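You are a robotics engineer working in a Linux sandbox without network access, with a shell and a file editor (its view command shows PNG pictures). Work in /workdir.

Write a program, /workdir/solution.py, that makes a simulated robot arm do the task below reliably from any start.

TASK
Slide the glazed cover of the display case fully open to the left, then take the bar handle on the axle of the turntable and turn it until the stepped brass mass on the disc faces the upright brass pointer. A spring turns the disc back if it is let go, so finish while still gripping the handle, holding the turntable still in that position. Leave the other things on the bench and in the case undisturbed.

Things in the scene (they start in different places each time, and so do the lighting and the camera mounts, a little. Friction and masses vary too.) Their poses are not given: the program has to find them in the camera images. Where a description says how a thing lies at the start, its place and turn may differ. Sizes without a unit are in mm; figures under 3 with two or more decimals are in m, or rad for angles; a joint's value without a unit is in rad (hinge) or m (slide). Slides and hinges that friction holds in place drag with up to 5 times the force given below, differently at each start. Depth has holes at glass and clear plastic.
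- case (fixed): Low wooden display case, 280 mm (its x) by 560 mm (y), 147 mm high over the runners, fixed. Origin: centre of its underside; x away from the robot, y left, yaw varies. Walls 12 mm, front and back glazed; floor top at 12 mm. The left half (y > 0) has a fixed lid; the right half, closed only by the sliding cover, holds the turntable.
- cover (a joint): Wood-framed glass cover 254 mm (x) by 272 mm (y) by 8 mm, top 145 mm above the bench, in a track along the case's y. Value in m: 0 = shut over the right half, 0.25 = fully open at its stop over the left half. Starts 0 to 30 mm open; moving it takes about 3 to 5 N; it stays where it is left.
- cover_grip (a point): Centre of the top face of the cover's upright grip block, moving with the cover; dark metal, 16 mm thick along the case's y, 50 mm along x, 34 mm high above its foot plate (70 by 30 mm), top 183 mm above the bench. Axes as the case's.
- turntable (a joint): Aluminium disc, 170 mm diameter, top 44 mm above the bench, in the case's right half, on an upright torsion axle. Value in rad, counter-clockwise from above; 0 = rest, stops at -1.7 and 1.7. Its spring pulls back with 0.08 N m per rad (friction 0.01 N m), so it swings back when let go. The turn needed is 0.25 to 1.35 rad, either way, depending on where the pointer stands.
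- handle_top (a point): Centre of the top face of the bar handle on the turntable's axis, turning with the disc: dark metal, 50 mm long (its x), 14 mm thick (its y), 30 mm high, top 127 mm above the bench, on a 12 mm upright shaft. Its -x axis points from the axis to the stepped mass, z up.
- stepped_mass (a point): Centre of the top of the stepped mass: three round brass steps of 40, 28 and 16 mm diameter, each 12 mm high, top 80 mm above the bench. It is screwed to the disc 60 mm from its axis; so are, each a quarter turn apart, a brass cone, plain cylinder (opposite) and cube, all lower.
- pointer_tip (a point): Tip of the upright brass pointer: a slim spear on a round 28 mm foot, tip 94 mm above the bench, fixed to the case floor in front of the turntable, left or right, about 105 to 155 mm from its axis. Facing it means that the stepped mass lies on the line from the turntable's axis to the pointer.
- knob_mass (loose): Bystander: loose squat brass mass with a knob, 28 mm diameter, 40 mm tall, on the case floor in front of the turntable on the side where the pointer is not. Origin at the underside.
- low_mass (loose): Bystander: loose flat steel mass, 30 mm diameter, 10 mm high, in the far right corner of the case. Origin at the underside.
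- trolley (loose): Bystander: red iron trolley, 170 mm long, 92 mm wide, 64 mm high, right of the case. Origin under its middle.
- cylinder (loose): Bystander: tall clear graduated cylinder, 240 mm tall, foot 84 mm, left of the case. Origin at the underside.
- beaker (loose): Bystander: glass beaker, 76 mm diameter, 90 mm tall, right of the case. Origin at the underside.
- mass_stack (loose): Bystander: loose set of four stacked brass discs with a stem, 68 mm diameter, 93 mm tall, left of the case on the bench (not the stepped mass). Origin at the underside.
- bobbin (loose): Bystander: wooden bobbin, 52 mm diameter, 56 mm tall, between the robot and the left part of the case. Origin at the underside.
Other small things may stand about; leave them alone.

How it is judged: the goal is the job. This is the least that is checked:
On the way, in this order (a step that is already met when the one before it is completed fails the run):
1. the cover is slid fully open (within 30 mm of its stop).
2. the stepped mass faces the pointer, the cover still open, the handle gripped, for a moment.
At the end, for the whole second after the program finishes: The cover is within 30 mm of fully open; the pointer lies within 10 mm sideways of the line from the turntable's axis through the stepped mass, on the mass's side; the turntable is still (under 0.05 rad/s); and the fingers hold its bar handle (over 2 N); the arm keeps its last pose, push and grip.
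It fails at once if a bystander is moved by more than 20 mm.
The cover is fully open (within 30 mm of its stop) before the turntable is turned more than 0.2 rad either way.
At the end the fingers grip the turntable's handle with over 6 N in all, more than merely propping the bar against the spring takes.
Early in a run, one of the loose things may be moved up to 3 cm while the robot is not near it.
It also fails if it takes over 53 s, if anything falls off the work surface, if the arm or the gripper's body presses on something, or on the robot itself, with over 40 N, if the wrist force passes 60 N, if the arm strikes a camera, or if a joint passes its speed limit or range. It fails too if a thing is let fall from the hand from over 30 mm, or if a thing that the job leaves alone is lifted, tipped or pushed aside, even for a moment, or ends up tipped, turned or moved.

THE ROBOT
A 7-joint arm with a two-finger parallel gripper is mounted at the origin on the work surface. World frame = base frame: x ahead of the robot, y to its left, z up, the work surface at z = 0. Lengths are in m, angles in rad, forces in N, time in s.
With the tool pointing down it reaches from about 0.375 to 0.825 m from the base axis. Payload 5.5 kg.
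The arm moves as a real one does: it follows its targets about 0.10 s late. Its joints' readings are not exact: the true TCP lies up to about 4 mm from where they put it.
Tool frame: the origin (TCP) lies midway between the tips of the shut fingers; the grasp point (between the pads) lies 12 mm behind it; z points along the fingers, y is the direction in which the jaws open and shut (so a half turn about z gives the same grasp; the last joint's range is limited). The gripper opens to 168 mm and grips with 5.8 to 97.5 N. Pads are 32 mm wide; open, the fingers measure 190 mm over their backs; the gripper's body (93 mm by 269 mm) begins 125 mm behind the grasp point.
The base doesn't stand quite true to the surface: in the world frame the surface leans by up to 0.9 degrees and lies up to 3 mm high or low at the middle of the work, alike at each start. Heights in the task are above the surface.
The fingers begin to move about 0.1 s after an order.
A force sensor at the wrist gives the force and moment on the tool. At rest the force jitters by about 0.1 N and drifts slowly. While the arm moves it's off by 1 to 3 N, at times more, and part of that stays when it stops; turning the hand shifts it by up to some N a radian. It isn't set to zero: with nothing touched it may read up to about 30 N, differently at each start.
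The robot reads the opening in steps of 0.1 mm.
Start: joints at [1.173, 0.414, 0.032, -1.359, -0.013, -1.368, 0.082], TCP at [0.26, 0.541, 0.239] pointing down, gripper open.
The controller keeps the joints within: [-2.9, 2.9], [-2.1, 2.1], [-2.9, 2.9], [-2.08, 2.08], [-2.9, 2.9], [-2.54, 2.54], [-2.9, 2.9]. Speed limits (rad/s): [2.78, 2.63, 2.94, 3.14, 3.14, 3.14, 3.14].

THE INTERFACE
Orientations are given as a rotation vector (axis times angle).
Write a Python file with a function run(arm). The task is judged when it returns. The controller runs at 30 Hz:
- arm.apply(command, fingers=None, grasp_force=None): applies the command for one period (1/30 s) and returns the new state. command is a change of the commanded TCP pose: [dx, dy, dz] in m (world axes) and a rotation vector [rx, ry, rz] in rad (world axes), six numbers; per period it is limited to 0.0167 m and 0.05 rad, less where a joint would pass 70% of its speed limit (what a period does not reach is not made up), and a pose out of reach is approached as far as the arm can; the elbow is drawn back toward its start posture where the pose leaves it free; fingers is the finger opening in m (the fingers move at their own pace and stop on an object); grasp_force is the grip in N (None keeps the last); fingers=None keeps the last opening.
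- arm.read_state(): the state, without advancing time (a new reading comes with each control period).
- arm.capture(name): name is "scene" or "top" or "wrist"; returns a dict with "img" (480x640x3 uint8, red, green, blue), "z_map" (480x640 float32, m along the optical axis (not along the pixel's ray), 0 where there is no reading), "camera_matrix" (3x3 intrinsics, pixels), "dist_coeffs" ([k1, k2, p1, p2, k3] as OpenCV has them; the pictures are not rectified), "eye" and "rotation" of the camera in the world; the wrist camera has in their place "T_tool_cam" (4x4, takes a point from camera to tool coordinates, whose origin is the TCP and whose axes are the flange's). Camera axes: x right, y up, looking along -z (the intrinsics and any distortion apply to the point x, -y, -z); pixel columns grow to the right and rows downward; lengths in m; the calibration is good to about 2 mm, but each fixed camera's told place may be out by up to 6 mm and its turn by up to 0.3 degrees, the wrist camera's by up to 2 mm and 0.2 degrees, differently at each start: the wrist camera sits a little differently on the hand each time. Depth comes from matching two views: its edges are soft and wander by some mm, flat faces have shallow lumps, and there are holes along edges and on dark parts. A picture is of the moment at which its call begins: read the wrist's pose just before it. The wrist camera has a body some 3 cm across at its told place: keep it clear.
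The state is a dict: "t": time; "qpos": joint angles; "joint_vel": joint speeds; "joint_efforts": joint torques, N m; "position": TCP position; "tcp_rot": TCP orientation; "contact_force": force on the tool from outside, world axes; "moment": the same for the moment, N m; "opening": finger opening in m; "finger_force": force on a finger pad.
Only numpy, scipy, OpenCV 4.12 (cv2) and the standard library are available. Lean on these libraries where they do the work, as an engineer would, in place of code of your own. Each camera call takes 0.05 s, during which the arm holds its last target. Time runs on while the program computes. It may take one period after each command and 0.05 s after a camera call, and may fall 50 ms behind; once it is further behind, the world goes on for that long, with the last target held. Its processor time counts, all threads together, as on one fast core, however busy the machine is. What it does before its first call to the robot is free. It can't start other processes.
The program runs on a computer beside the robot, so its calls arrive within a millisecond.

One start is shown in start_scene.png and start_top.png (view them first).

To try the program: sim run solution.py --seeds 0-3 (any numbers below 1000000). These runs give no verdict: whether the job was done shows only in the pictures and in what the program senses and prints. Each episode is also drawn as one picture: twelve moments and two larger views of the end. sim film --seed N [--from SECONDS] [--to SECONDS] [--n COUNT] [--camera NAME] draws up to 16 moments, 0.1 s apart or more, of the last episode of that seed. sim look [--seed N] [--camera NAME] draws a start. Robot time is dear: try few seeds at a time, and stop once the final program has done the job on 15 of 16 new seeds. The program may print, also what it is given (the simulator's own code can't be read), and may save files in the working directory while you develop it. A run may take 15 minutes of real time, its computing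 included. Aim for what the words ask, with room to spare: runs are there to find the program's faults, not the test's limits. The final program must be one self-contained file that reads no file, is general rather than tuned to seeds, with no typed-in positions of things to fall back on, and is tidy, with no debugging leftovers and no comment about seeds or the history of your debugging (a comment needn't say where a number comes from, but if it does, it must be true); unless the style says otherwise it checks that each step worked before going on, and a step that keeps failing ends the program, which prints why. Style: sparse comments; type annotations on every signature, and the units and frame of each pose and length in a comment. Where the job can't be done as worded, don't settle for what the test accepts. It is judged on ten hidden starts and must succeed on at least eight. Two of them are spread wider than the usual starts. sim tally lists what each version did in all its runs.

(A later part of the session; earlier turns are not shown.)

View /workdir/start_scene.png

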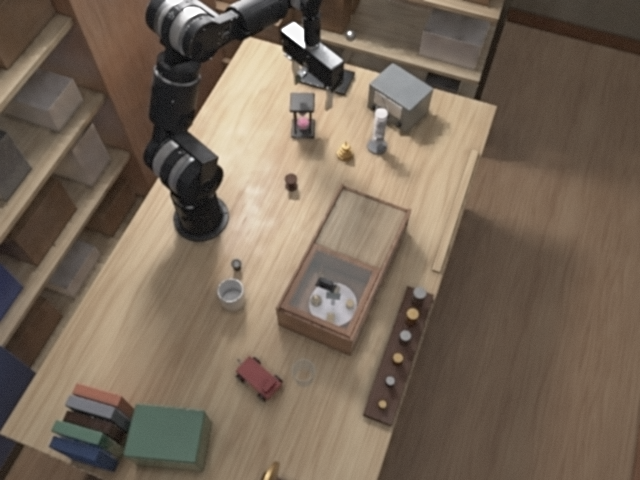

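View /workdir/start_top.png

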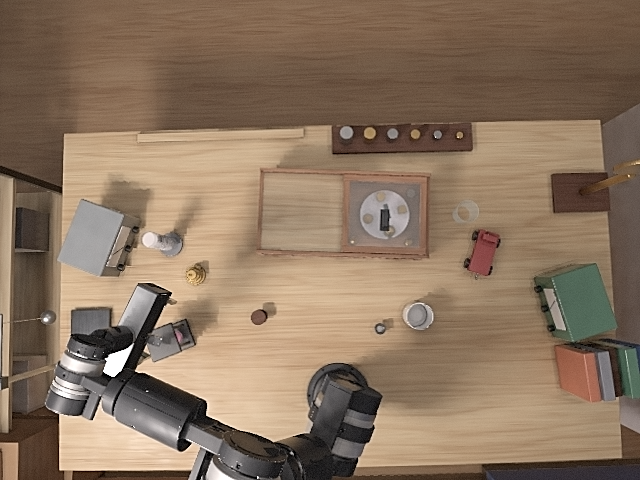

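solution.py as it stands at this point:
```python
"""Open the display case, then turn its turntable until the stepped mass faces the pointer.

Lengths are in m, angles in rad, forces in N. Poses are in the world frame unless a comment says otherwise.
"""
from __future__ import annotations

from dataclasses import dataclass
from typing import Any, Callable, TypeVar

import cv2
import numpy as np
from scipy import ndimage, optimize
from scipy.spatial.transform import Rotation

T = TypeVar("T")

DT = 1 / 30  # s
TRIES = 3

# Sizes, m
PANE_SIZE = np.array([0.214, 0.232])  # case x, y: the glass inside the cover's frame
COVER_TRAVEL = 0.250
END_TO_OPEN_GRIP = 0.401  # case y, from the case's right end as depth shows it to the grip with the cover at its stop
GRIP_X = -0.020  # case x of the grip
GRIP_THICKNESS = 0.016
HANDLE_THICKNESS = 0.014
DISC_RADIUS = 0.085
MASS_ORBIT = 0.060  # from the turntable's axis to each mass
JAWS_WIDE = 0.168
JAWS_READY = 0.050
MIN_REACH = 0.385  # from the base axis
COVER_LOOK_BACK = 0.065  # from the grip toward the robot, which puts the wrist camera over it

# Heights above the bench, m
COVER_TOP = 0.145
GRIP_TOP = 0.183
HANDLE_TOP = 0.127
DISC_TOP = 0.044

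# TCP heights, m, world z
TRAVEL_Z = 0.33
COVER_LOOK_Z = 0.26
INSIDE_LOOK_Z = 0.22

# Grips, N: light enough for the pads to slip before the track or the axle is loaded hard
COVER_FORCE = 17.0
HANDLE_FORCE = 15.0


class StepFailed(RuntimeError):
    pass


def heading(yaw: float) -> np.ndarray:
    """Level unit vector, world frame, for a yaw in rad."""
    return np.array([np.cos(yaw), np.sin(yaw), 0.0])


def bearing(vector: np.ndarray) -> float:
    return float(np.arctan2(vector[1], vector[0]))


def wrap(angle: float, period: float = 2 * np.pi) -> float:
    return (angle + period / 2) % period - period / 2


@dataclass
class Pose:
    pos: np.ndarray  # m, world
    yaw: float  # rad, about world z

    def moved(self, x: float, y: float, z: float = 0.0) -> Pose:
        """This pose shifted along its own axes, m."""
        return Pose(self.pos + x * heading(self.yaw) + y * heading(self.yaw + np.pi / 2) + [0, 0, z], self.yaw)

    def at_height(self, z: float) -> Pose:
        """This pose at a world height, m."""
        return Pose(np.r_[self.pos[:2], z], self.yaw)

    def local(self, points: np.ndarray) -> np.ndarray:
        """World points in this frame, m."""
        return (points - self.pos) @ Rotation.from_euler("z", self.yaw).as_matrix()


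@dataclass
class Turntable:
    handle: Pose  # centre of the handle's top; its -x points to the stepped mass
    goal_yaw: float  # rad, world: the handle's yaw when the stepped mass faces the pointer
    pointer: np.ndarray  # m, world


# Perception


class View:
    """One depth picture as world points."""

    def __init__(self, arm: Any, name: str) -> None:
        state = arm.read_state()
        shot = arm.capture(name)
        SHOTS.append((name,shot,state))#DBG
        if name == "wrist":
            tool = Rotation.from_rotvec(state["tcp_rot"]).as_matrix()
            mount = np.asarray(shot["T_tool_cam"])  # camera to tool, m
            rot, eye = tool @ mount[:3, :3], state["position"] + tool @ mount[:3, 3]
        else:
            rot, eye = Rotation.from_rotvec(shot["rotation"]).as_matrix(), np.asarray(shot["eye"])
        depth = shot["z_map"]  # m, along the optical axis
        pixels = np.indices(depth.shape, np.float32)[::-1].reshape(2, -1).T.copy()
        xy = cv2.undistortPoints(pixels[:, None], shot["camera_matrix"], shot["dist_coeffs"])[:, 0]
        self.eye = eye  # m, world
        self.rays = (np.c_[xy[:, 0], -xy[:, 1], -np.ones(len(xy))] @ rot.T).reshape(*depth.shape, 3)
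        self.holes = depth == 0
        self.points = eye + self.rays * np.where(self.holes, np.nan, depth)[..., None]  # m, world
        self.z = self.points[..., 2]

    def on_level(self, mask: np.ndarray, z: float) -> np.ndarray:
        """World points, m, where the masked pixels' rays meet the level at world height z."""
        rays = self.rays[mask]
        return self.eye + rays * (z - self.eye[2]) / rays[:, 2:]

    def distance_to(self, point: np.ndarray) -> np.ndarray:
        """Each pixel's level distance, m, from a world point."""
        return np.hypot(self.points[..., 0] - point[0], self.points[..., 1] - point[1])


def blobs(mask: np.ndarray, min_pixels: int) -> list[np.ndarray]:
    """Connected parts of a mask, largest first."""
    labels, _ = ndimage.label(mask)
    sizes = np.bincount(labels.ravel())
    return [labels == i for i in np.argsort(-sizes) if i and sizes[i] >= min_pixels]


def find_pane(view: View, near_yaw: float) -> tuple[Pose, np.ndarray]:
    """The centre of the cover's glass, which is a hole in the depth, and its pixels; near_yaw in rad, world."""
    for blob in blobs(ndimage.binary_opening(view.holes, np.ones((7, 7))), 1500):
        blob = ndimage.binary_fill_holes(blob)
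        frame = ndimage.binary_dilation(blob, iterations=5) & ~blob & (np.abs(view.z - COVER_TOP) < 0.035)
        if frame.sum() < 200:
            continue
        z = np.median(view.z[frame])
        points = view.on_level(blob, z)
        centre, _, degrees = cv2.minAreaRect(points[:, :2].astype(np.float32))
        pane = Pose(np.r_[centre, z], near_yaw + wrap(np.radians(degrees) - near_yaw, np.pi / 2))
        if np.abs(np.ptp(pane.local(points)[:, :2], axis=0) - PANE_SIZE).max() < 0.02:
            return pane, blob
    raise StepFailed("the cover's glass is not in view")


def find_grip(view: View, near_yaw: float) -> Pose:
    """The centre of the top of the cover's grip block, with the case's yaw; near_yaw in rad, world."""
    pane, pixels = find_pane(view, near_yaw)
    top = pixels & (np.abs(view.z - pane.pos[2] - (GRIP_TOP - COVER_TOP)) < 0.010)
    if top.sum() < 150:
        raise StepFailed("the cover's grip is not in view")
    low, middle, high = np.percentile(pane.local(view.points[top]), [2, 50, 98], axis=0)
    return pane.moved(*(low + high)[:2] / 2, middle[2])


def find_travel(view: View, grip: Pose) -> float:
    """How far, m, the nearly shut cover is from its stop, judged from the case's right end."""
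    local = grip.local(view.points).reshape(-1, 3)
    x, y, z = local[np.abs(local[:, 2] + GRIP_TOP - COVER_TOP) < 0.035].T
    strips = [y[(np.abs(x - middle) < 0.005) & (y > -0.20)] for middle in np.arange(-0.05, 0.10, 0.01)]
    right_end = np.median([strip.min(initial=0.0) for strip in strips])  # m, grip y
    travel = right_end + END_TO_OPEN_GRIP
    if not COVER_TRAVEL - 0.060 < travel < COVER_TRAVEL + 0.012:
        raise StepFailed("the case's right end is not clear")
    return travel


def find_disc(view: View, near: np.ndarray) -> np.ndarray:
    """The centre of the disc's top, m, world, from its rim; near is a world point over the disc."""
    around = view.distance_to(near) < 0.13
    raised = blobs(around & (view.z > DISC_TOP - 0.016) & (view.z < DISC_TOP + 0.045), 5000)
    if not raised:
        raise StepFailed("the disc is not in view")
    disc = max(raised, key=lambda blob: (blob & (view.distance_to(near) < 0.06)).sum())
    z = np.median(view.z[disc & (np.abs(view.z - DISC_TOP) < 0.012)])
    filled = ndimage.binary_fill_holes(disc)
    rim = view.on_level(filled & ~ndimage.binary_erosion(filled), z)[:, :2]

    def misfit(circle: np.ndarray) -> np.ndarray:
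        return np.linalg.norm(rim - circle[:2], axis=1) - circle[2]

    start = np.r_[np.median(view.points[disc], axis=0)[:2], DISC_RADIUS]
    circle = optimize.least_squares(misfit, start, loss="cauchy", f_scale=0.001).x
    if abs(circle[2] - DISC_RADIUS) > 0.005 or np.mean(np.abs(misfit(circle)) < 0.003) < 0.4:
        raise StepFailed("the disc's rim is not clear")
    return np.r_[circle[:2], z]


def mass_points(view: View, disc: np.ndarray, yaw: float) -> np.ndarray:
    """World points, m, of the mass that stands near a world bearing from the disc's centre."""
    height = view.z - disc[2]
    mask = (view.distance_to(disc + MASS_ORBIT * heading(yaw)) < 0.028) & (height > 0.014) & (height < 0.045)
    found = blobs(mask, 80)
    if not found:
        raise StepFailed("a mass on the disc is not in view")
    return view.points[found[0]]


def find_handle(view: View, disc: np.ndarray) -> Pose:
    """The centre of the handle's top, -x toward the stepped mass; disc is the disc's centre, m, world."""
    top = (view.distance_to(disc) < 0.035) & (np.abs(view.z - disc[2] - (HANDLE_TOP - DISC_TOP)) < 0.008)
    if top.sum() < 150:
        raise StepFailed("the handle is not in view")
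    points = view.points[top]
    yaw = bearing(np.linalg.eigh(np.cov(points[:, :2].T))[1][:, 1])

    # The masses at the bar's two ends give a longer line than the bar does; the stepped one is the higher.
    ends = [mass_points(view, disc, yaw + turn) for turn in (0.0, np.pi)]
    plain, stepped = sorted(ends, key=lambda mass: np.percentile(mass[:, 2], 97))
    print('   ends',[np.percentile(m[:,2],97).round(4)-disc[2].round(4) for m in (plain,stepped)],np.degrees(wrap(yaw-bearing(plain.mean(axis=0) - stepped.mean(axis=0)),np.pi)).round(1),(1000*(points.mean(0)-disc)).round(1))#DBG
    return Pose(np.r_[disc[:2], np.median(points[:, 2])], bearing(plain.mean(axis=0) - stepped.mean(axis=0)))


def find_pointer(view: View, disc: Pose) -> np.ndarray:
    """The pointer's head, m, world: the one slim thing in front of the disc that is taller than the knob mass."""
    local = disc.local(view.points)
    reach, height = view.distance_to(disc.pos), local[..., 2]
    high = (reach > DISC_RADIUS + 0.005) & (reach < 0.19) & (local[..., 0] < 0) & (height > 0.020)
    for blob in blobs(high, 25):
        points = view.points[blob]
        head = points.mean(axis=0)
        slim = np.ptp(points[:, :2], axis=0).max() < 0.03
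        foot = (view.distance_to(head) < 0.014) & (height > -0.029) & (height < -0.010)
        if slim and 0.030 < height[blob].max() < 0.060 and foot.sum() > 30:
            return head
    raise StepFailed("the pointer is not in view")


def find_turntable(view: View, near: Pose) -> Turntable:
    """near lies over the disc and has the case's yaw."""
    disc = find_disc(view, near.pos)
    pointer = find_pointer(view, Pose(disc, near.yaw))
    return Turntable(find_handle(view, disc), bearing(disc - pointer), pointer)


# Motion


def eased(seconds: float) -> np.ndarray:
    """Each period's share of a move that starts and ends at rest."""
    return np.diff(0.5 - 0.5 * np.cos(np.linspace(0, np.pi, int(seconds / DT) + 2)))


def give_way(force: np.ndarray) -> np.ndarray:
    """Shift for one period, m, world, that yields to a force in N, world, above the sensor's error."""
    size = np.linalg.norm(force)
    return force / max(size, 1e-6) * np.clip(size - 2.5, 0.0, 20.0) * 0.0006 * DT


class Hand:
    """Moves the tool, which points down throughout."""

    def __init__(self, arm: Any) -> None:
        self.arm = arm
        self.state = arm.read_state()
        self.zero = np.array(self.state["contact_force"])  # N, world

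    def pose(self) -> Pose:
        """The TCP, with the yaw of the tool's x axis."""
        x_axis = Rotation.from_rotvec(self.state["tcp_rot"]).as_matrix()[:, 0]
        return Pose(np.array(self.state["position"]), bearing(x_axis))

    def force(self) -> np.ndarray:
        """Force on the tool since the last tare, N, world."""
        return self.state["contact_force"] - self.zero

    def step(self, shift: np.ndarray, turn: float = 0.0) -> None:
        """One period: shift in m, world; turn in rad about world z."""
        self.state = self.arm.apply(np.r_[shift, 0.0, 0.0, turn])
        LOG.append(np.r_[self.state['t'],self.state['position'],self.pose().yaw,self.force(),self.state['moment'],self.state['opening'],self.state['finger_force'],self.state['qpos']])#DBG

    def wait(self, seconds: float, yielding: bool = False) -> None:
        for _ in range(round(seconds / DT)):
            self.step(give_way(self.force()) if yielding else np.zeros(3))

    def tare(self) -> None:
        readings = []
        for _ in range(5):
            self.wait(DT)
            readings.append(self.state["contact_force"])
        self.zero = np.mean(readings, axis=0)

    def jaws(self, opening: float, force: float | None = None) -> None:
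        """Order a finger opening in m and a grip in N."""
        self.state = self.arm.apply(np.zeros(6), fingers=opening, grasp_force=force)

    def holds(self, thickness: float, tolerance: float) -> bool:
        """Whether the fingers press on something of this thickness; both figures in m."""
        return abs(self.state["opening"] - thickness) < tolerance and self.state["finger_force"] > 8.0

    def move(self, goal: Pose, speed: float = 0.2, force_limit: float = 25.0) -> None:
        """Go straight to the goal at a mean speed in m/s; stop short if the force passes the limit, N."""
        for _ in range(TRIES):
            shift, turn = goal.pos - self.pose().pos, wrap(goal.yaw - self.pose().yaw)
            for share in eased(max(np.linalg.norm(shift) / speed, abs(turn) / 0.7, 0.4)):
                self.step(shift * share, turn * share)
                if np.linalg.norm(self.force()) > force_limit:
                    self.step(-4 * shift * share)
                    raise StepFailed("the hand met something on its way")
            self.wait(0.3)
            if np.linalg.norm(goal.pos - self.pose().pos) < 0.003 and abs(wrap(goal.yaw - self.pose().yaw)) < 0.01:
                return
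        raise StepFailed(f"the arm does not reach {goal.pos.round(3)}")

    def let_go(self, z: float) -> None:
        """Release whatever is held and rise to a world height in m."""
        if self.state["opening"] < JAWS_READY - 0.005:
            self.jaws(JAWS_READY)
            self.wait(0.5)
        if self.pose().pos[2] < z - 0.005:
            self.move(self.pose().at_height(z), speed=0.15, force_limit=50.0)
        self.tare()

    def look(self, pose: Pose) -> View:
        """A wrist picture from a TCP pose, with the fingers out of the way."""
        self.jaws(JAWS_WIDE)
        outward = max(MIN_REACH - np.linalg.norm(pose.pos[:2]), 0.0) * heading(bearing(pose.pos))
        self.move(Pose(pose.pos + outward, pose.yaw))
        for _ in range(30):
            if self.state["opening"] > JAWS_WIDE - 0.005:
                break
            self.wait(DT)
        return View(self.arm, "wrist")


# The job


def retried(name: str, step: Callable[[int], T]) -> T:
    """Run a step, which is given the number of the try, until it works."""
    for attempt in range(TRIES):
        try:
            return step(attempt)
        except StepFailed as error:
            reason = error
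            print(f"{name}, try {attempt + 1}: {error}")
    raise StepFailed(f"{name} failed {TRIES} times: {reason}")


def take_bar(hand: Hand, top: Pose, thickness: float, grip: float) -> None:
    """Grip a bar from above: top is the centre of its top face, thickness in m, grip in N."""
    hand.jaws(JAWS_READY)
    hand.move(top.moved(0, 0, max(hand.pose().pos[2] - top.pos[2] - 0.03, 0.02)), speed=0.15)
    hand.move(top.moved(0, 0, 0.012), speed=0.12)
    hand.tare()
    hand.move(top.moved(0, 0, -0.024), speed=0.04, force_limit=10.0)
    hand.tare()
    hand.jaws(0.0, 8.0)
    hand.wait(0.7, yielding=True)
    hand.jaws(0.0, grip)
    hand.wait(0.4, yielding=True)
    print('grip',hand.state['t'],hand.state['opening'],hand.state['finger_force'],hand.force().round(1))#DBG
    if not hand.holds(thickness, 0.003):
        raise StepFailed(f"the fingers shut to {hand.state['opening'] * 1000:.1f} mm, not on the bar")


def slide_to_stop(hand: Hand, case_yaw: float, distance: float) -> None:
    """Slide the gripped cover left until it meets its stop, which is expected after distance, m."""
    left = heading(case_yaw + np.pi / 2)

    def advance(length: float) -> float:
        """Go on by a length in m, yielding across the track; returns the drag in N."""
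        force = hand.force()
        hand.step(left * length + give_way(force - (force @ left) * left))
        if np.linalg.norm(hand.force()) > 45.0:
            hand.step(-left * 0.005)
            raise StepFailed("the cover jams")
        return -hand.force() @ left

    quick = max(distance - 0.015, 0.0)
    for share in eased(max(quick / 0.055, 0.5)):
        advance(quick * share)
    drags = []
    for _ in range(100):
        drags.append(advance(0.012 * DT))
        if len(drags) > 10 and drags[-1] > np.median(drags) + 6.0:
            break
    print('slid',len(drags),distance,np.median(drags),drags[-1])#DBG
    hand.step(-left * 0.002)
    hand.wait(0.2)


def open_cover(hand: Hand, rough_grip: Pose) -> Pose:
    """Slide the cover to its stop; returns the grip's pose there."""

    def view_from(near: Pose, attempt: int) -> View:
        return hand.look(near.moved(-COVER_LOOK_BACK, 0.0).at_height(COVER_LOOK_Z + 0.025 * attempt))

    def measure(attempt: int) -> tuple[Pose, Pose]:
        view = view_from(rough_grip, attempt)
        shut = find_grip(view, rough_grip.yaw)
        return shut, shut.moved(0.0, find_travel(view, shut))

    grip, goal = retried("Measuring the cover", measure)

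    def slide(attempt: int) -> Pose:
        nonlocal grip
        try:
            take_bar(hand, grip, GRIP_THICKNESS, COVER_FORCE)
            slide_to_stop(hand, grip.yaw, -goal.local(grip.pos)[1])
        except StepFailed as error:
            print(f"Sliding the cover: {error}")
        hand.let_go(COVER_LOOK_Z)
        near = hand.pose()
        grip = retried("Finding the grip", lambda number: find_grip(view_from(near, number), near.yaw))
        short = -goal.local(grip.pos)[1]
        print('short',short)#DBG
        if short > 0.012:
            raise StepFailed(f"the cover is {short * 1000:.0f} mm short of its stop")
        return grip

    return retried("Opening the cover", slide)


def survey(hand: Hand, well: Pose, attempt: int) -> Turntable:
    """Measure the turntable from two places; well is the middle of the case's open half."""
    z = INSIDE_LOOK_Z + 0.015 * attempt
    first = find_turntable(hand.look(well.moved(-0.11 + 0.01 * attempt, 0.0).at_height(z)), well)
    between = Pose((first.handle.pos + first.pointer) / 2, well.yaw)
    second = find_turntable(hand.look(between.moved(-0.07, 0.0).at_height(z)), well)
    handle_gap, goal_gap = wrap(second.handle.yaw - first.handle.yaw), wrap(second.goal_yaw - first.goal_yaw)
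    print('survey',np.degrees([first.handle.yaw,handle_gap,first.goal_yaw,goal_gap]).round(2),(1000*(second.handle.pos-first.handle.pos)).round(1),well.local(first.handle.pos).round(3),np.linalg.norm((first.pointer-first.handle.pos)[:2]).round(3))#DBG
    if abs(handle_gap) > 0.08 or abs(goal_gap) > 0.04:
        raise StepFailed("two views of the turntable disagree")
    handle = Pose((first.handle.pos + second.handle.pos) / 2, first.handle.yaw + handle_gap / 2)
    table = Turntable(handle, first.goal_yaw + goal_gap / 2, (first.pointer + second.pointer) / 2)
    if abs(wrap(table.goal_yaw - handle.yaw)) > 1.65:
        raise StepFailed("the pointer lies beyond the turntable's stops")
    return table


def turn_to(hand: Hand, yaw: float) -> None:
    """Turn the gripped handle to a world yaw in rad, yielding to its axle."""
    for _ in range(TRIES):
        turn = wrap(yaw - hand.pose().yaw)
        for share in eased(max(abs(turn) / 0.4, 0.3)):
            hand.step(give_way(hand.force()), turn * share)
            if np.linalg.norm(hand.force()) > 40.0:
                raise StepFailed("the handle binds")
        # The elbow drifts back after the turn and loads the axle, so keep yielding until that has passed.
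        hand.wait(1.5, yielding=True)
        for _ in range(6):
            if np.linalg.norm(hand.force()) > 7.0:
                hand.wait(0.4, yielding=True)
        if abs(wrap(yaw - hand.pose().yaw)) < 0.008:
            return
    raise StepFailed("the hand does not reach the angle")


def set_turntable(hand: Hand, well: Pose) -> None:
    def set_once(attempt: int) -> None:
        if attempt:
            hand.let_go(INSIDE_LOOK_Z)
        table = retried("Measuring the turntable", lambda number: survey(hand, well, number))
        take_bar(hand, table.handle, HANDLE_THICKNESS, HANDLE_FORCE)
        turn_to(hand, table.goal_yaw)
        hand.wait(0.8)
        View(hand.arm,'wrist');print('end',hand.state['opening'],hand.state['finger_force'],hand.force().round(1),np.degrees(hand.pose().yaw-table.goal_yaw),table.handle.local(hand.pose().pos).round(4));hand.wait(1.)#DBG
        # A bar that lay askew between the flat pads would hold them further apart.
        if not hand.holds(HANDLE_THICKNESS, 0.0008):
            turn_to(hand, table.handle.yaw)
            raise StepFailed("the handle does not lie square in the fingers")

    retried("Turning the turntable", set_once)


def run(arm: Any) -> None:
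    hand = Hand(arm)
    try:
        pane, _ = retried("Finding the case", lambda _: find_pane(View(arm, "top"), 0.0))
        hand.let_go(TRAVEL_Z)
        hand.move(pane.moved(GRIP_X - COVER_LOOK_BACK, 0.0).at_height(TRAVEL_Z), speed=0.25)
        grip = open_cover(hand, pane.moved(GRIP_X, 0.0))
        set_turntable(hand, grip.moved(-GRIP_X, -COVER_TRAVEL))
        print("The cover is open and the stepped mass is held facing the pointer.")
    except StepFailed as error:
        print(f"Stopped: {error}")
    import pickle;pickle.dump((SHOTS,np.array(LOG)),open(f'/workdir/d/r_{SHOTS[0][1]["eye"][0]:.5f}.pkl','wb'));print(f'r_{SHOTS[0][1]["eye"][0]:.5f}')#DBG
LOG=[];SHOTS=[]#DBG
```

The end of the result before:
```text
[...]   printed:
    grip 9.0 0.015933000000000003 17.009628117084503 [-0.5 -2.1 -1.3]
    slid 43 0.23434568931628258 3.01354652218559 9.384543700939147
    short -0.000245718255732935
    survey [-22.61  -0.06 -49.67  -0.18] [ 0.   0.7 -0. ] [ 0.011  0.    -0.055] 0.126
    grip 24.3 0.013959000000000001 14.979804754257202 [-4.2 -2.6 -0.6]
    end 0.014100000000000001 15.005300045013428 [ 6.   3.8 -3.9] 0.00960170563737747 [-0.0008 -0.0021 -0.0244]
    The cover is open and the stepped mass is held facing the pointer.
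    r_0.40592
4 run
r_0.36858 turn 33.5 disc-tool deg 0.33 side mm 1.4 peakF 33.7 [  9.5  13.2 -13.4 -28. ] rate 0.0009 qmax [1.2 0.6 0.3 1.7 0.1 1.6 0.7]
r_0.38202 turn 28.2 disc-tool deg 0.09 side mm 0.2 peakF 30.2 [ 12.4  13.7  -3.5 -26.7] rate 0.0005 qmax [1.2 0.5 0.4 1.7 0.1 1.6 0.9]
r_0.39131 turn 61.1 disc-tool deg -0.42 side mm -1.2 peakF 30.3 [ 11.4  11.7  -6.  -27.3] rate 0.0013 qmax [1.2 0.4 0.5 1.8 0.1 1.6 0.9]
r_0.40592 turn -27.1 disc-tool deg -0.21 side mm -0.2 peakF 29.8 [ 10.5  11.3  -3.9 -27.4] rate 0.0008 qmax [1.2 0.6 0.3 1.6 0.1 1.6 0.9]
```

```bash
cd /workdir; cp solution.py d/dbg_solution.py; python3 - <<'E'
s=''.join(l for l in open('solution.py') if '#DBG' not in l)
s=s.replace('''def set_turntable(hand: Hand, well: Pose) -> None:
    def set_once(attempt: int) -> None:''','''def set_turntable(hand: Hand, well: Pose) -> float:
    """Turn the stepped mass to the pointer and hold it; well as in survey. Returns the turn in rad."""

    def set_once(attempt: int) -> float:''')
s=s.replace('''square in the fingers")

    retried(''','''square in the fingers")
        return wrap(hand.pose().yaw - table.handle.yaw)

    return retried(''')
s=s.replace("        set_turntable(hand, grip","        turn = set_turntable(hand, grip")
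s=s.replace('''print("The cover is open and the stepped mass is held facing the pointer.")''','''print(f"The cover is open; the stepped mass is held facing the pointer after a turn of {turn:.2f} rad.")''')
s=s.replace('''"""near lies over the disc and has the case's yaw."""''','''"""The handle and the pointer; near (m, world) lies over the disc and has the case's yaw."""''')
s=s.replace("well is the middle of the case's open half.","well (m, world) is the middle of the case's open half.")
s=s.replace("returns the grip's pose there.","takes and returns the pose of its grip, m, world.")
s=s.replace("handle: Pose  # centre","handle: Pose  # m, world: centre")
open('solution.py','w').write(s)
E
sed -n '/^# The job/,$p' solution.py; awk 'length>120' solution.py; sim run solution.py --seeds 100-107
```

```text
# The job


def retried(name: str, step: Callable[[int], T]) -> T:
    """Run a step, which is given the number of the try, until it works."""
    for attempt in range(TRIES):
        try:
            return step(attempt)
        except StepFailed as error:
            reason = error
            print(f"{name}, try {attempt + 1}: {error}")
    raise StepFailed(f"{name} failed {TRIES} times: {reason}")


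def take_bar(hand: Hand, top: Pose, thickness: float, grip: float) -> None:
    """Grip a bar from above: top is the centre of its top face, thickness in m, grip in N."""
    hand.jaws(JAWS_READY)
    hand.move(top.moved(0, 0, max(hand.pose().pos[2] - top.pos[2] - 0.03, 0.02)), speed=0.15)
    hand.move(top.moved(0, 0, 0.012), speed=0.12)
    hand.tare()
    hand.move(top.moved(0, 0, -0.024), speed=0.04, force_limit=10.0)
    hand.tare()
    hand.jaws(0.0, 8.0)
    hand.wait(0.7, yielding=True)
    hand.jaws(0.0, grip)
    hand.wait(0.4, yielding=True)
    if not hand.holds(thickness, 0.003):
        raise StepFailed(f"the fingers shut to {hand.state['opening'] * 1000:.1f} mm, not on the bar")


def slide_to_stop(hand: Hand, case_yaw: float, distance: float) -> None:
    """Slide the gripped cover left until it meets its stop, which is expected after distance, m."""
    left = heading(case_yaw + np.pi / 2)

    def advance(length: float) -> float:
        """Go on by a length in m, yielding across the track; returns the drag in N."""
        force = hand.force()
        hand.step(left * length + give_way(force - (force @ left) * left))
        if np.linalg.norm(hand.force()) > 45.0:
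            hand.step(-left * 0.005)
            raise StepFailed("the cover jams")
        return -hand.force() @ left

    quick = max(distance - 0.015, 0.0)
    for share in eased(max(quick / 0.055, 0.5)):
        advance(quick * share)
    drags = []
    for _ in range(100):
        drags.append(advance(0.012 * DT))
        if len(drags) > 10 and drags[-1] > np.median(drags) + 6.0:
            break
    hand.step(-left * 0.002)
    hand.wait(0.2)


def open_cover(hand: Hand, rough_grip: Pose) -> Pose:
    """Slide the cover to its stop; takes and returns the pose of its grip, m, world."""

    def view_from(near: Pose, attempt: int) -> View:
        return hand.look(near.moved(-COVER_LOOK_BACK, 0.0).at_height(COVER_LOOK_Z + 0.025 * attempt))

    def measure(attempt: int) -> tuple[Pose, Pose]:
        view = view_from(rough_grip, attempt)
        shut = find_grip(view, rough_grip.yaw)
        return shut, shut.moved(0.0, find_travel(view, shut))

    grip, goal = retried("Measuring the cover", measure)

    def slide(attempt: int) -> Pose:
        nonlocal grip
        try:
            take_bar(hand, grip, GRIP_THICKNESS, COVER_FORCE)
            slide_to_stop(hand, grip.yaw, -goal.local(grip.pos)[1])
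        except StepFailed as error:
            print(f"Sliding the cover: {error}")
        hand.let_go(COVER_LOOK_Z)
        near = hand.pose()
        grip = retried("Finding the grip", lambda number: find_grip(view_from(near, number), near.yaw))
        short = -goal.local(grip.pos)[1]
        if short > 0.012:
            raise StepFailed(f"the cover is {short * 1000:.0f} mm short of its stop")
        return grip

    return retried("Opening the cover", slide)


def survey(hand: Hand, well: Pose, attempt: int) -> Turntable:
    """Measure the turntable from two places; well (m, world) is the middle of the case's open half."""
    z = INSIDE_LOOK_Z + 0.015 * attempt
    first = find_turntable(hand.look(well.moved(-0.11 + 0.01 * attempt, 0.0).at_height(z)), well)
    between = Pose((first.handle.pos + first.pointer) / 2, well.yaw)
    second = find_turntable(hand.look(between.moved(-0.07, 0.0).at_height(z)), well)
    handle_gap, goal_gap = wrap(second.handle.yaw - first.handle.yaw), wrap(second.goal_yaw - first.goal_yaw)
    if abs(handle_gap) > 0.08 or abs(goal_gap) > 0.04:
        raise StepFailed("two views of the turntable disagree")
    handle = Pose((first.handle.pos + second.handle.pos) / 2, first.handle.yaw + handle_gap / 2)
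    table = Turntable(handle, first.goal_yaw + goal_gap / 2, (first.pointer + second.pointer) / 2)
    if abs(wrap(table.goal_yaw - handle.yaw)) > 1.65:
        raise StepFailed("the pointer lies beyond the turntable's stops")
    return table


def turn_to(hand: Hand, yaw: float) -> None:
    """Turn the gripped handle to a world yaw in rad, yielding to its axle."""
    for _ in range(TRIES):
        turn = wrap(yaw - hand.pose().yaw)
        for share in eased(max(abs(turn) / 0.4, 0.3)):
            hand.step(give_way(hand.force()), turn * share)
            if np.linalg.norm(hand.force()) > 40.0:
                raise StepFailed("the handle binds")
        # The elbow drifts back after the turn and loads the axle, so keep yielding until that has passed.
        hand.wait(1.5, yielding=True)
        for _ in range(6):
            if np.linalg.norm(hand.force()) > 7.0:
                hand.wait(0.4, yielding=True)
        if abs(wrap(yaw - hand.pose().yaw)) < 0.008:
            return
    raise StepFailed("the hand does not reach the angle")


def set_turntable(hand: Hand, well: Pose) -> float:
    """Turn the stepped mass to the pointer and hold it; well as in survey. Returns the turn in rad."""

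    def set_once(attempt: int) -> float:
        if attempt:
            hand.let_go(INSIDE_LOOK_Z)
        table = retried("Measuring the turntable", lambda number: survey(hand, well, number))
        take_bar(hand, table.handle, HANDLE_THICKNESS, HANDLE_FORCE)
        turn_to(hand, table.goal_yaw)
        hand.wait(0.8)
        # A bar that lay askew between the flat pads would hold them further apart.
        if not hand.holds(HANDLE_THICKNESS, 0.0008):
            turn_to(hand, table.handle.yaw)
            raise StepFailed("the handle does not lie square in the fingers")
        return wrap(hand.pose().yaw - table.handle.yaw)

    return retried("Turning the turntable", set_once)


def run(arm: Any) -> None:
    hand = Hand(arm)
    try:
        pane, _ = retried("Finding the case", lambda _: find_pane(View(arm, "top"), 0.0))
        hand.let_go(TRAVEL_Z)
        hand.move(pane.moved(GRIP_X - COVER_LOOK_BACK, 0.0).at_height(TRAVEL_Z), speed=0.25)
        grip = open_cover(hand, pane.moved(GRIP_X, 0.0))
        turn = set_turntable(hand, grip.moved(-GRIP_X, -COVER_TRAVEL))
        print(f"The cover is open; the stepped mass is held facing the pointer after a turn of {turn:.2f} rad.")
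    except StepFailed as error:
        print(f"Stopped: {error}")
seed 100: ran (29.34 s, 0.12 s of it while the program computed)
  peaks (forces smoothed over 0.04 s; joint_speed as a share of its limit): {'wrist_N': 27.12, 'joint_speed': 0.19}
  printed:
    The cover is open; the stepped mass is held facing the pointer after a turn of 0.44 rad.
seed 101: ran (31.38 s, 0.1 s of it while the program computed)
  peaks (forces smoothed over 0.04 s; joint_speed as a share of its limit): {'wrist_N': 20.25, 'joint_speed': 0.28}
  printed:
    The cover is open; the stepped mass is held facing the pointer after a turn of 0.92 rad.
seed 102: ran (30.42 s, 0.21 s of it while the program computed)
  peaks (forces smoothed over 0.04 s; joint_speed as a share of its limit): {'wrist_N': 30.65, 'joint_speed': 0.22}
  printed:
    The cover is open; the stepped mass is held facing the pointer after a turn of 0.69 rad.
seed 103: ran (30.85 s, 0.1 s of it while the program computed)
  peaks (forces smoothed over 0.04 s; joint_speed as a share of its limit): {'wrist_N': 28.86, 'joint_speed': 0.22}
  printed:
    The cover is open; the stepped mass is held facing the pointer after a turn of -0.89 rad.
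seed 104: ran (30.2 s, 0.12 s of it while the program computed)
  peaks (forces smoothed over 0.04 s; joint_speed as a share of its limit): {'wrist_N': 30.66, 'joint_speed': 0.24}
  printed:
    The cover is open; the stepped mass is held facing the pointer after a turn of -0.74 rad.
seed 105: ran (30.67 s, 0.06 s of it while the program computed)
  peaks (forces smoothed over 0.04 s; joint_speed as a share of its limit): {'wrist_N': 27.73, 'joint_speed': 0.24}
  printed:
    The cover is open; the stepped mass is held facing the pointer after a turn of 0.76 rad.
seed 106: ran (30.27 s, 0.05 s of it while the program computed)
  peaks (forces smoothed over 0.04 s; joint_speed as a share of its limit): {'wrist_N': 29.28, 'joint_speed': 0.25}
  printed:
    The cover is open; the stepped mass is held facing the pointer after a turn of 0.89 rad.
seed 107: ran (32.06 s, 0.11 s of it while the program computed)
  peaks (forces smoothed over 0.04 s; joint_speed as a share of its limit): {'wrist_N': 21.39, 'joint_speed': 0.27}
  printed:
    The cover is open; the stepped mass is held facing the pointer after a turn of -1.13 rad.
seed 100 drawn, picture: /workdir/pics/film_33_100.png
seed 101 drawn, picture: /workdir/pics/film_33_101.png
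seed 102 drawn, picture: /workdir/pics/film_33_102.png
seed 103 drawn, picture: /workdir/pics/film_33_103.png
seed 104 drawn, picture: /workdir/pics/film_33_104.png
seed 105 drawn, picture: /workdir/pics/film_33_105.png
seed 106 drawn, picture: /workdir/pics/film_33_106.png
seed 107 drawn, picture: /workdir/pics/film_33_107.png
8 run
```

```bash
cd /workdir; sim run solution.py --seeds 108-115 | grep -v drawn; python3 - <<'E'
import cv2,glob,numpy as np
for name,seeds in (('v.png',range(100,108)),('v2.png',range(108,116))):
    t=[]
    for s in seeds:
        im=cv2.imread(glob.glob(f'pics/film_*_{s}.png')[-1])[675:]
        a=np.hstack([im[:320,80:520],im[60:380,640:1160]]);cv2.putText(a,str(s),(5,40),0,1,(0,255,0),2);t.append(a)
    cv2.imwrite(name,np.vstack([np.hstack(t[i:i+2]) for i in range(0,8,2)]))
E
sim tally
```

View /workdir/v.png

View /workdir/v2.png

```text
seed 108: ran (31.04 s, 0.06 s of it while the program computed)
  peaks (forces smoothed over 0.04 s; joint_speed as a share of its limit): {'wrist_N': 31.48, 'joint_speed': 0.23}
  printed:
    The cover is open; the stepped mass is held facing the pointer after a turn of -1.10 rad.
seed 109: ran (30.19 s, 0.11 s of it while the program computed)
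  peaks (forces smoothed over 0.04 s; joint_speed as a share of its limit): {'wrist_N': 28.73, 'joint_speed': 0.2}
  printed:
    The cover is open; the stepped mass is held facing the pointer after a turn of 0.74 rad.
seed 110: ran (29.79 s, 0.11 s of it while the program computed)
  peaks (forces smoothed over 0.04 s; joint_speed as a share of its limit): {'wrist_N': 30.15, 'joint_speed': 0.22}
  printed:
    The cover is open; the stepped mass is held facing the pointer after a turn of 0.69 rad.
seed 111: ran (32.57 s, 0.12 s of it while the program computed)
  peaks (forces smoothed over 0.04 s; joint_speed as a share of its limit): {'wrist_N': 25.47, 'joint_speed': 0.29}
  printed:
    The cover is open; the stepped mass is held facing the pointer after a turn of -1.08 rad.
seed 112: ran (30.12 s, 0.1 s of it while the program computed)
  peaks (forces smoothed over 0.04 s; joint_speed as a share of its limit): {'wrist_N': 26.92, 'joint_speed': 0.23}
  printed:
    The cover is open; the stepped mass is held facing the pointer after a turn of -0.65 rad.
seed 113: ran (32.93 s, 0.18 s of it while the program computed)
  peaks (forces smoothed over 0.04 s; joint_speed as a share of its limit): {'wrist_N': 30.68, 'joint_speed': 0.27}
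  printed:
    The cover is open; the stepped mass is held facing the pointer after a turn of 1.06 rad.
seed 114: ran (31.37 s, 0.12 s of it while the program computed)
  peaks (forces smoothed over 0.04 s; joint_speed as a share of its limit): {'wrist_N': 25.78, 'joint_speed': 0.33}
  printed:
    The cover is open; the stepped mass is held facing the pointer after a turn of 0.74 rad.
seed 115: ran (30.32 s, 0.11 s of it while the program computed)
  peaks (forces smoothed over 0.04 s; joint_speed as a share of its limit): {'wrist_N': 30.82, 'joint_speed': 0.23}
  printed:
    The cover is open; the stepped mass is held facing the pointer after a turn of -0.76 rad.
8 run
version 1, probe0.py: 4 runs, on seeds 0-3; peak wrist force 0 N, highest fall 0 mm, largest shift of a thing to be left alone 0 mm
version 2, probe1.py: 3 runs, on seeds 0-2; peak wrist force 5 N, highest fall 0 mm, largest shift of a thing to be left alone 0 mm
version 3, probe2.py: 4 runs, on seeds 0-3; peak wrist force 38 N, highest fall 0 mm, largest shift of a thing to be left alone 0 mm
version 4, solution.py: 4 runs, on seeds 2-5; peak wrist force 35 N, highest fall 0 mm, largest shift of a thing to be left alone 0 mm
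version 5, solution.py: 6 runs, on seeds 6-11; peak wrist force 44 N, highest fall 0 mm, largest shift of a thing to be left alone 0 mm
version 6, solution.py: 4 runs, on seeds 7,9,12-13; peak wrist force 32 N, highest fall 0 mm, largest shift of a thing to be left alone 0 mm
version 7, solution.py as it stands: 16 runs, on seeds 100-115; peak wrist force 32 N, highest fall 0 mm, largest shift of a thing to be left alone 0 mm
```

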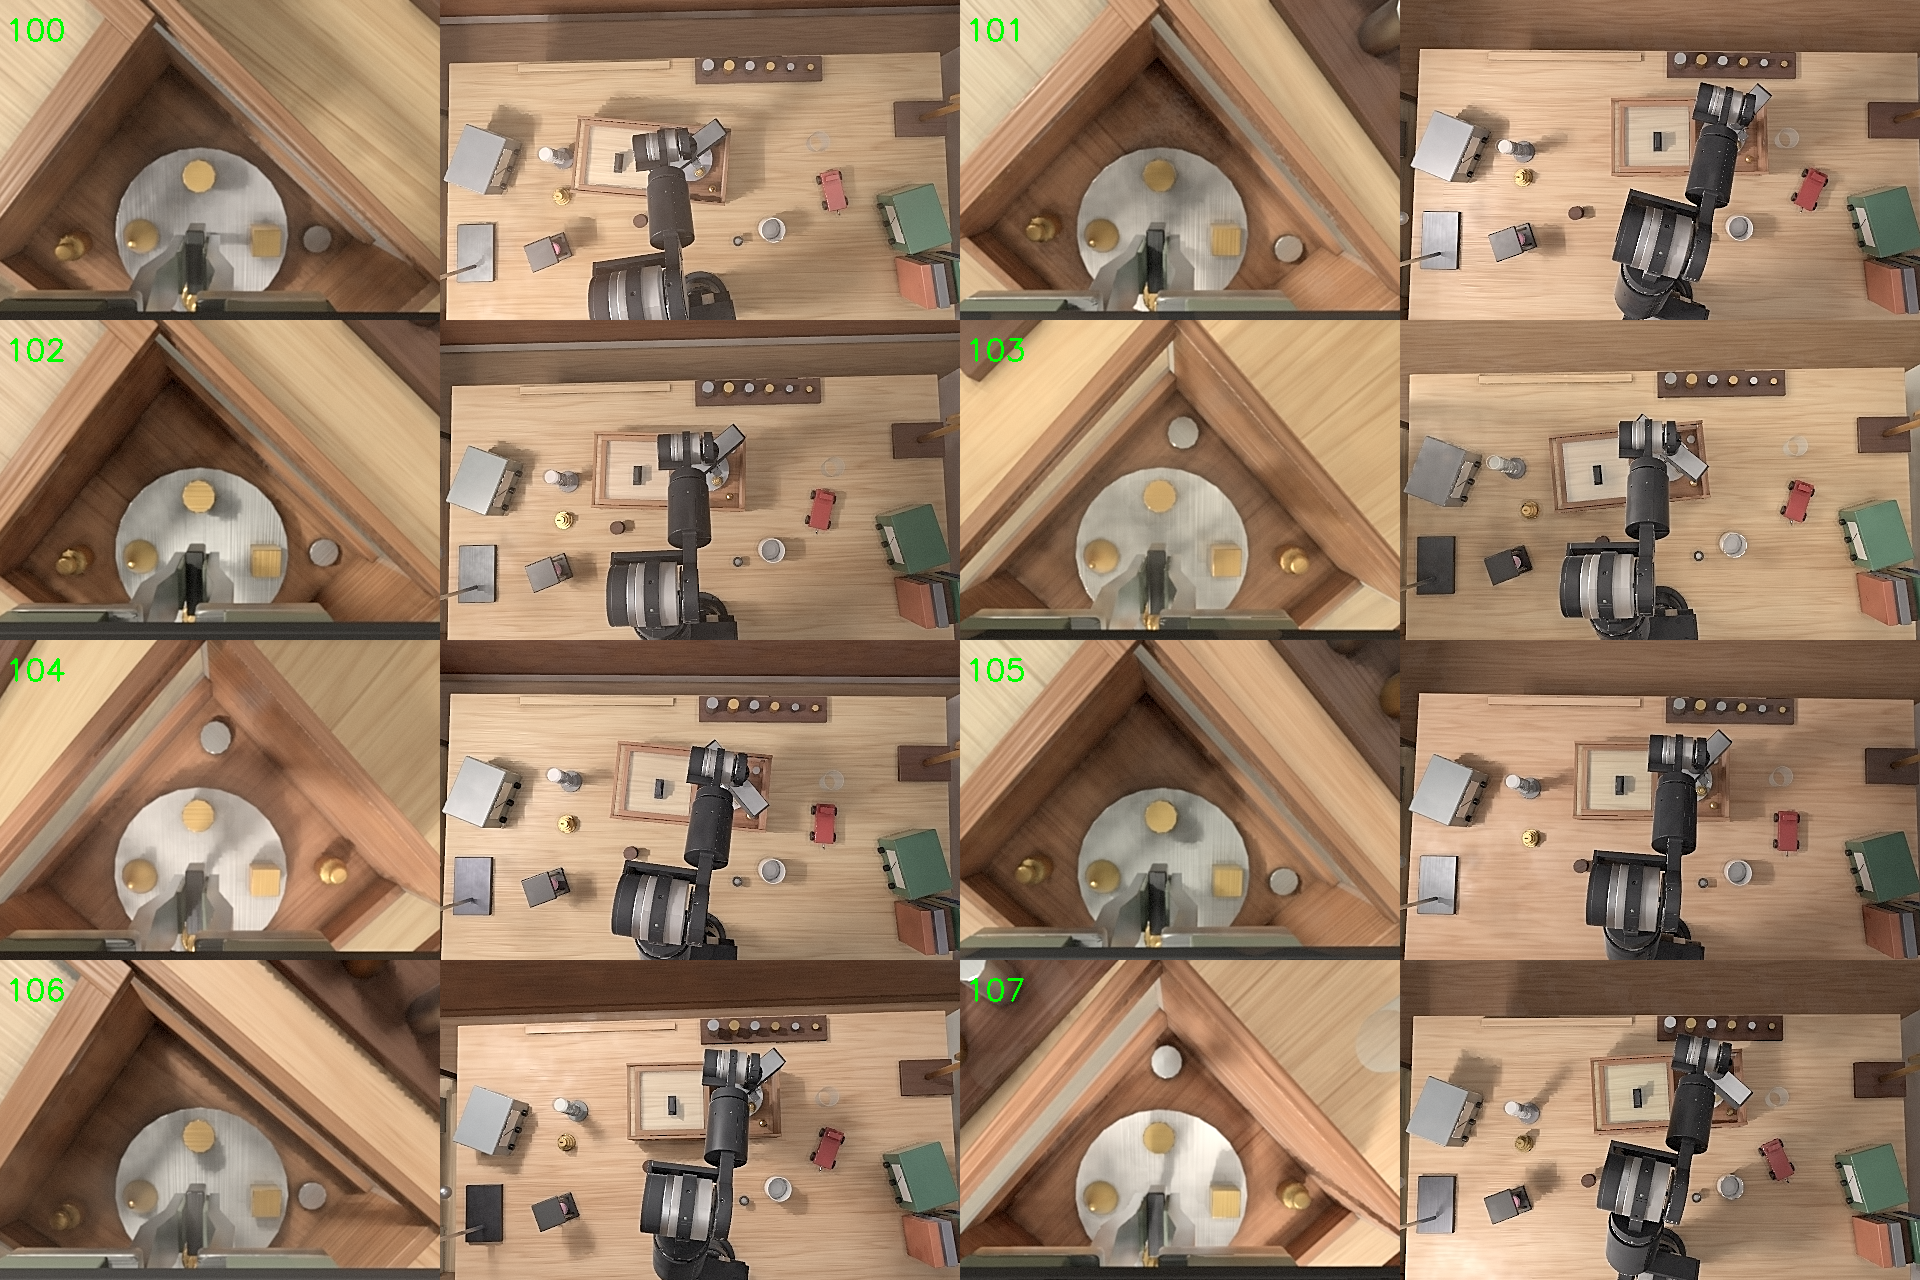

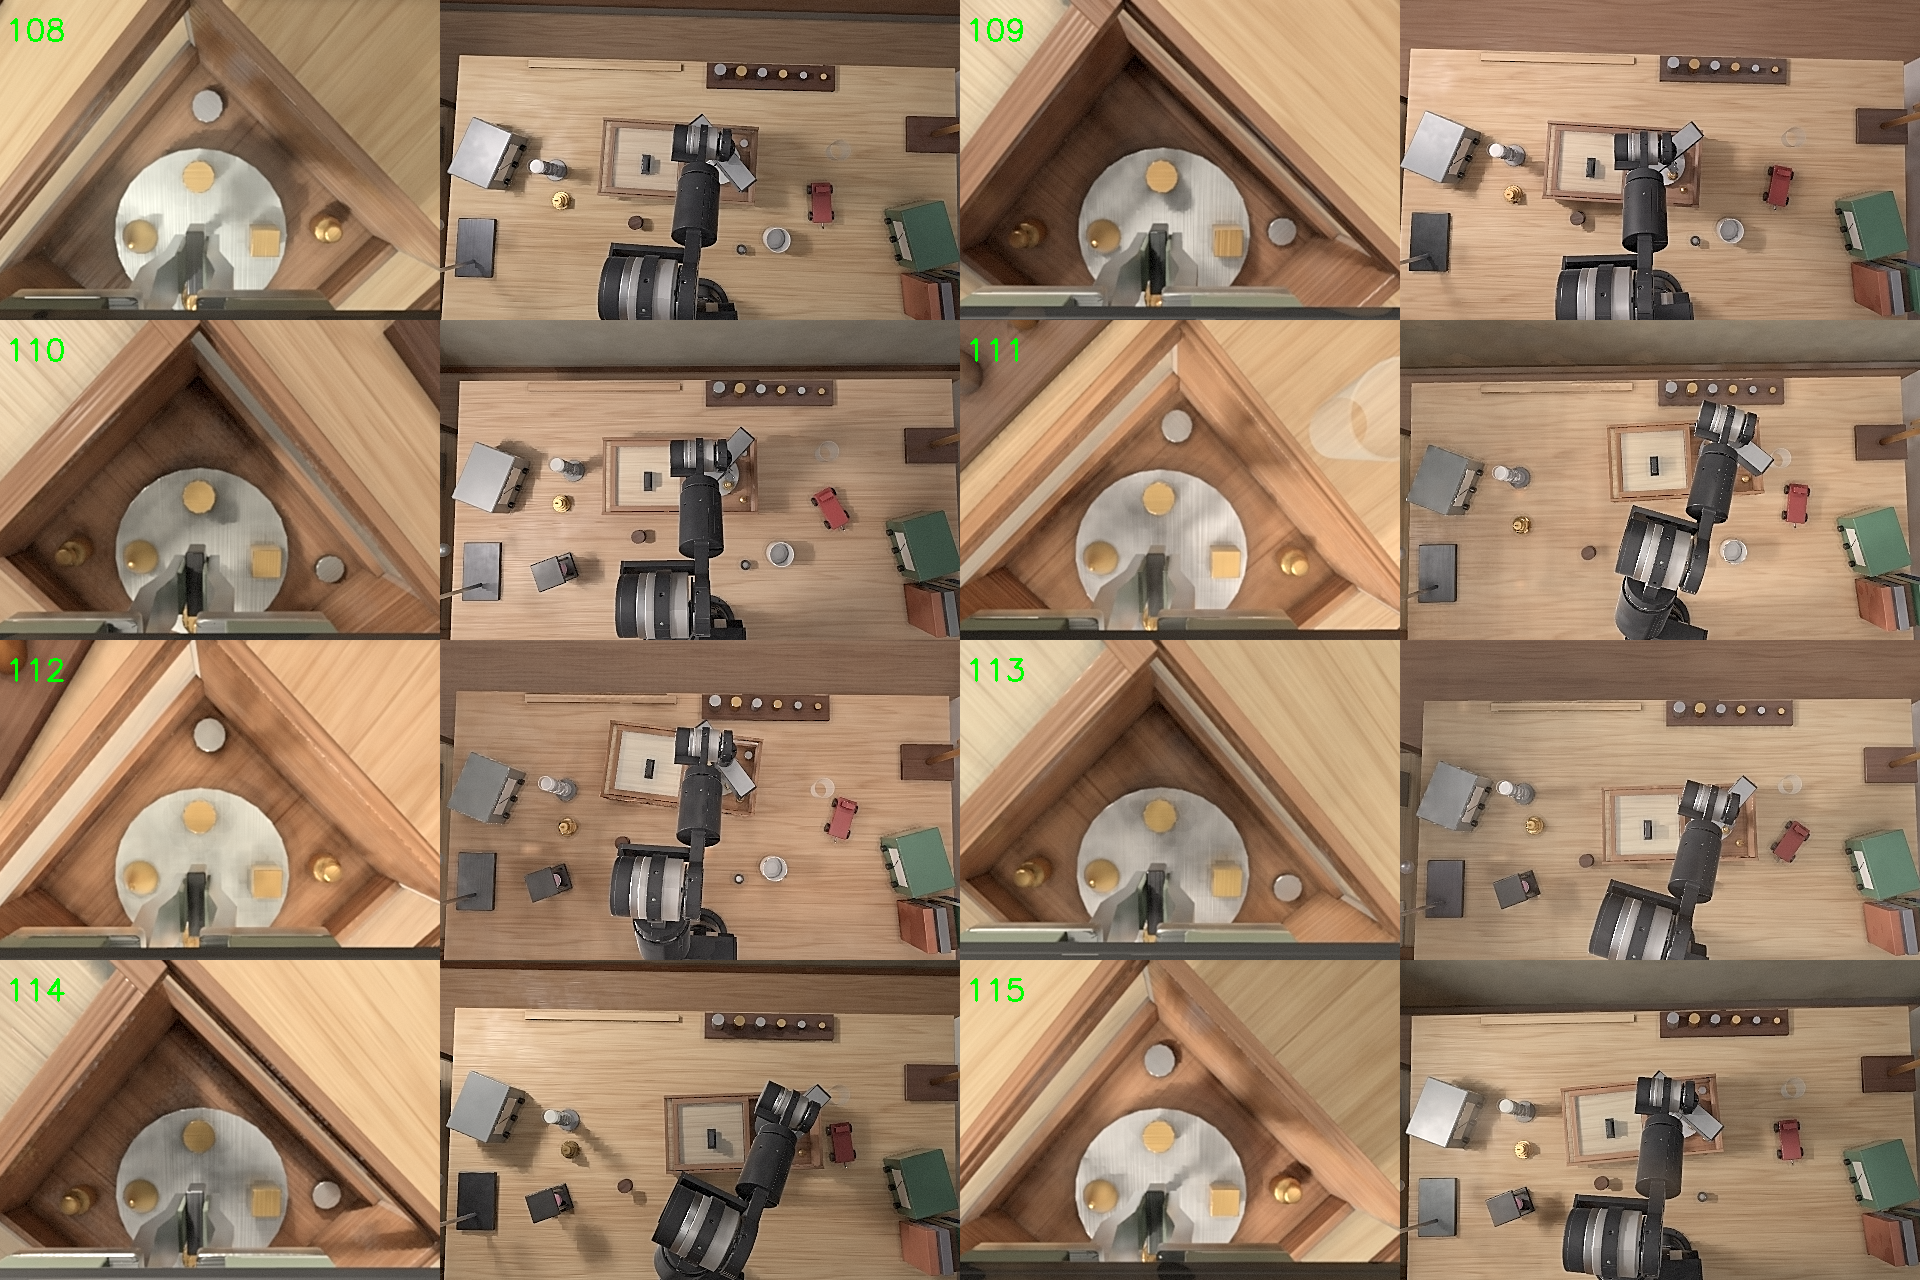

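```bash
cd /workdir; grep -nE 'DBG|LOG|SHOTS|pickle|open\(|seed' solution.py; mv probe?.py v?.py off*.py chk.py lib.py o.txt v.png v2.png d/; ls
```

```text
d
pics
solution.py
start_scene.png
start_top.png
```

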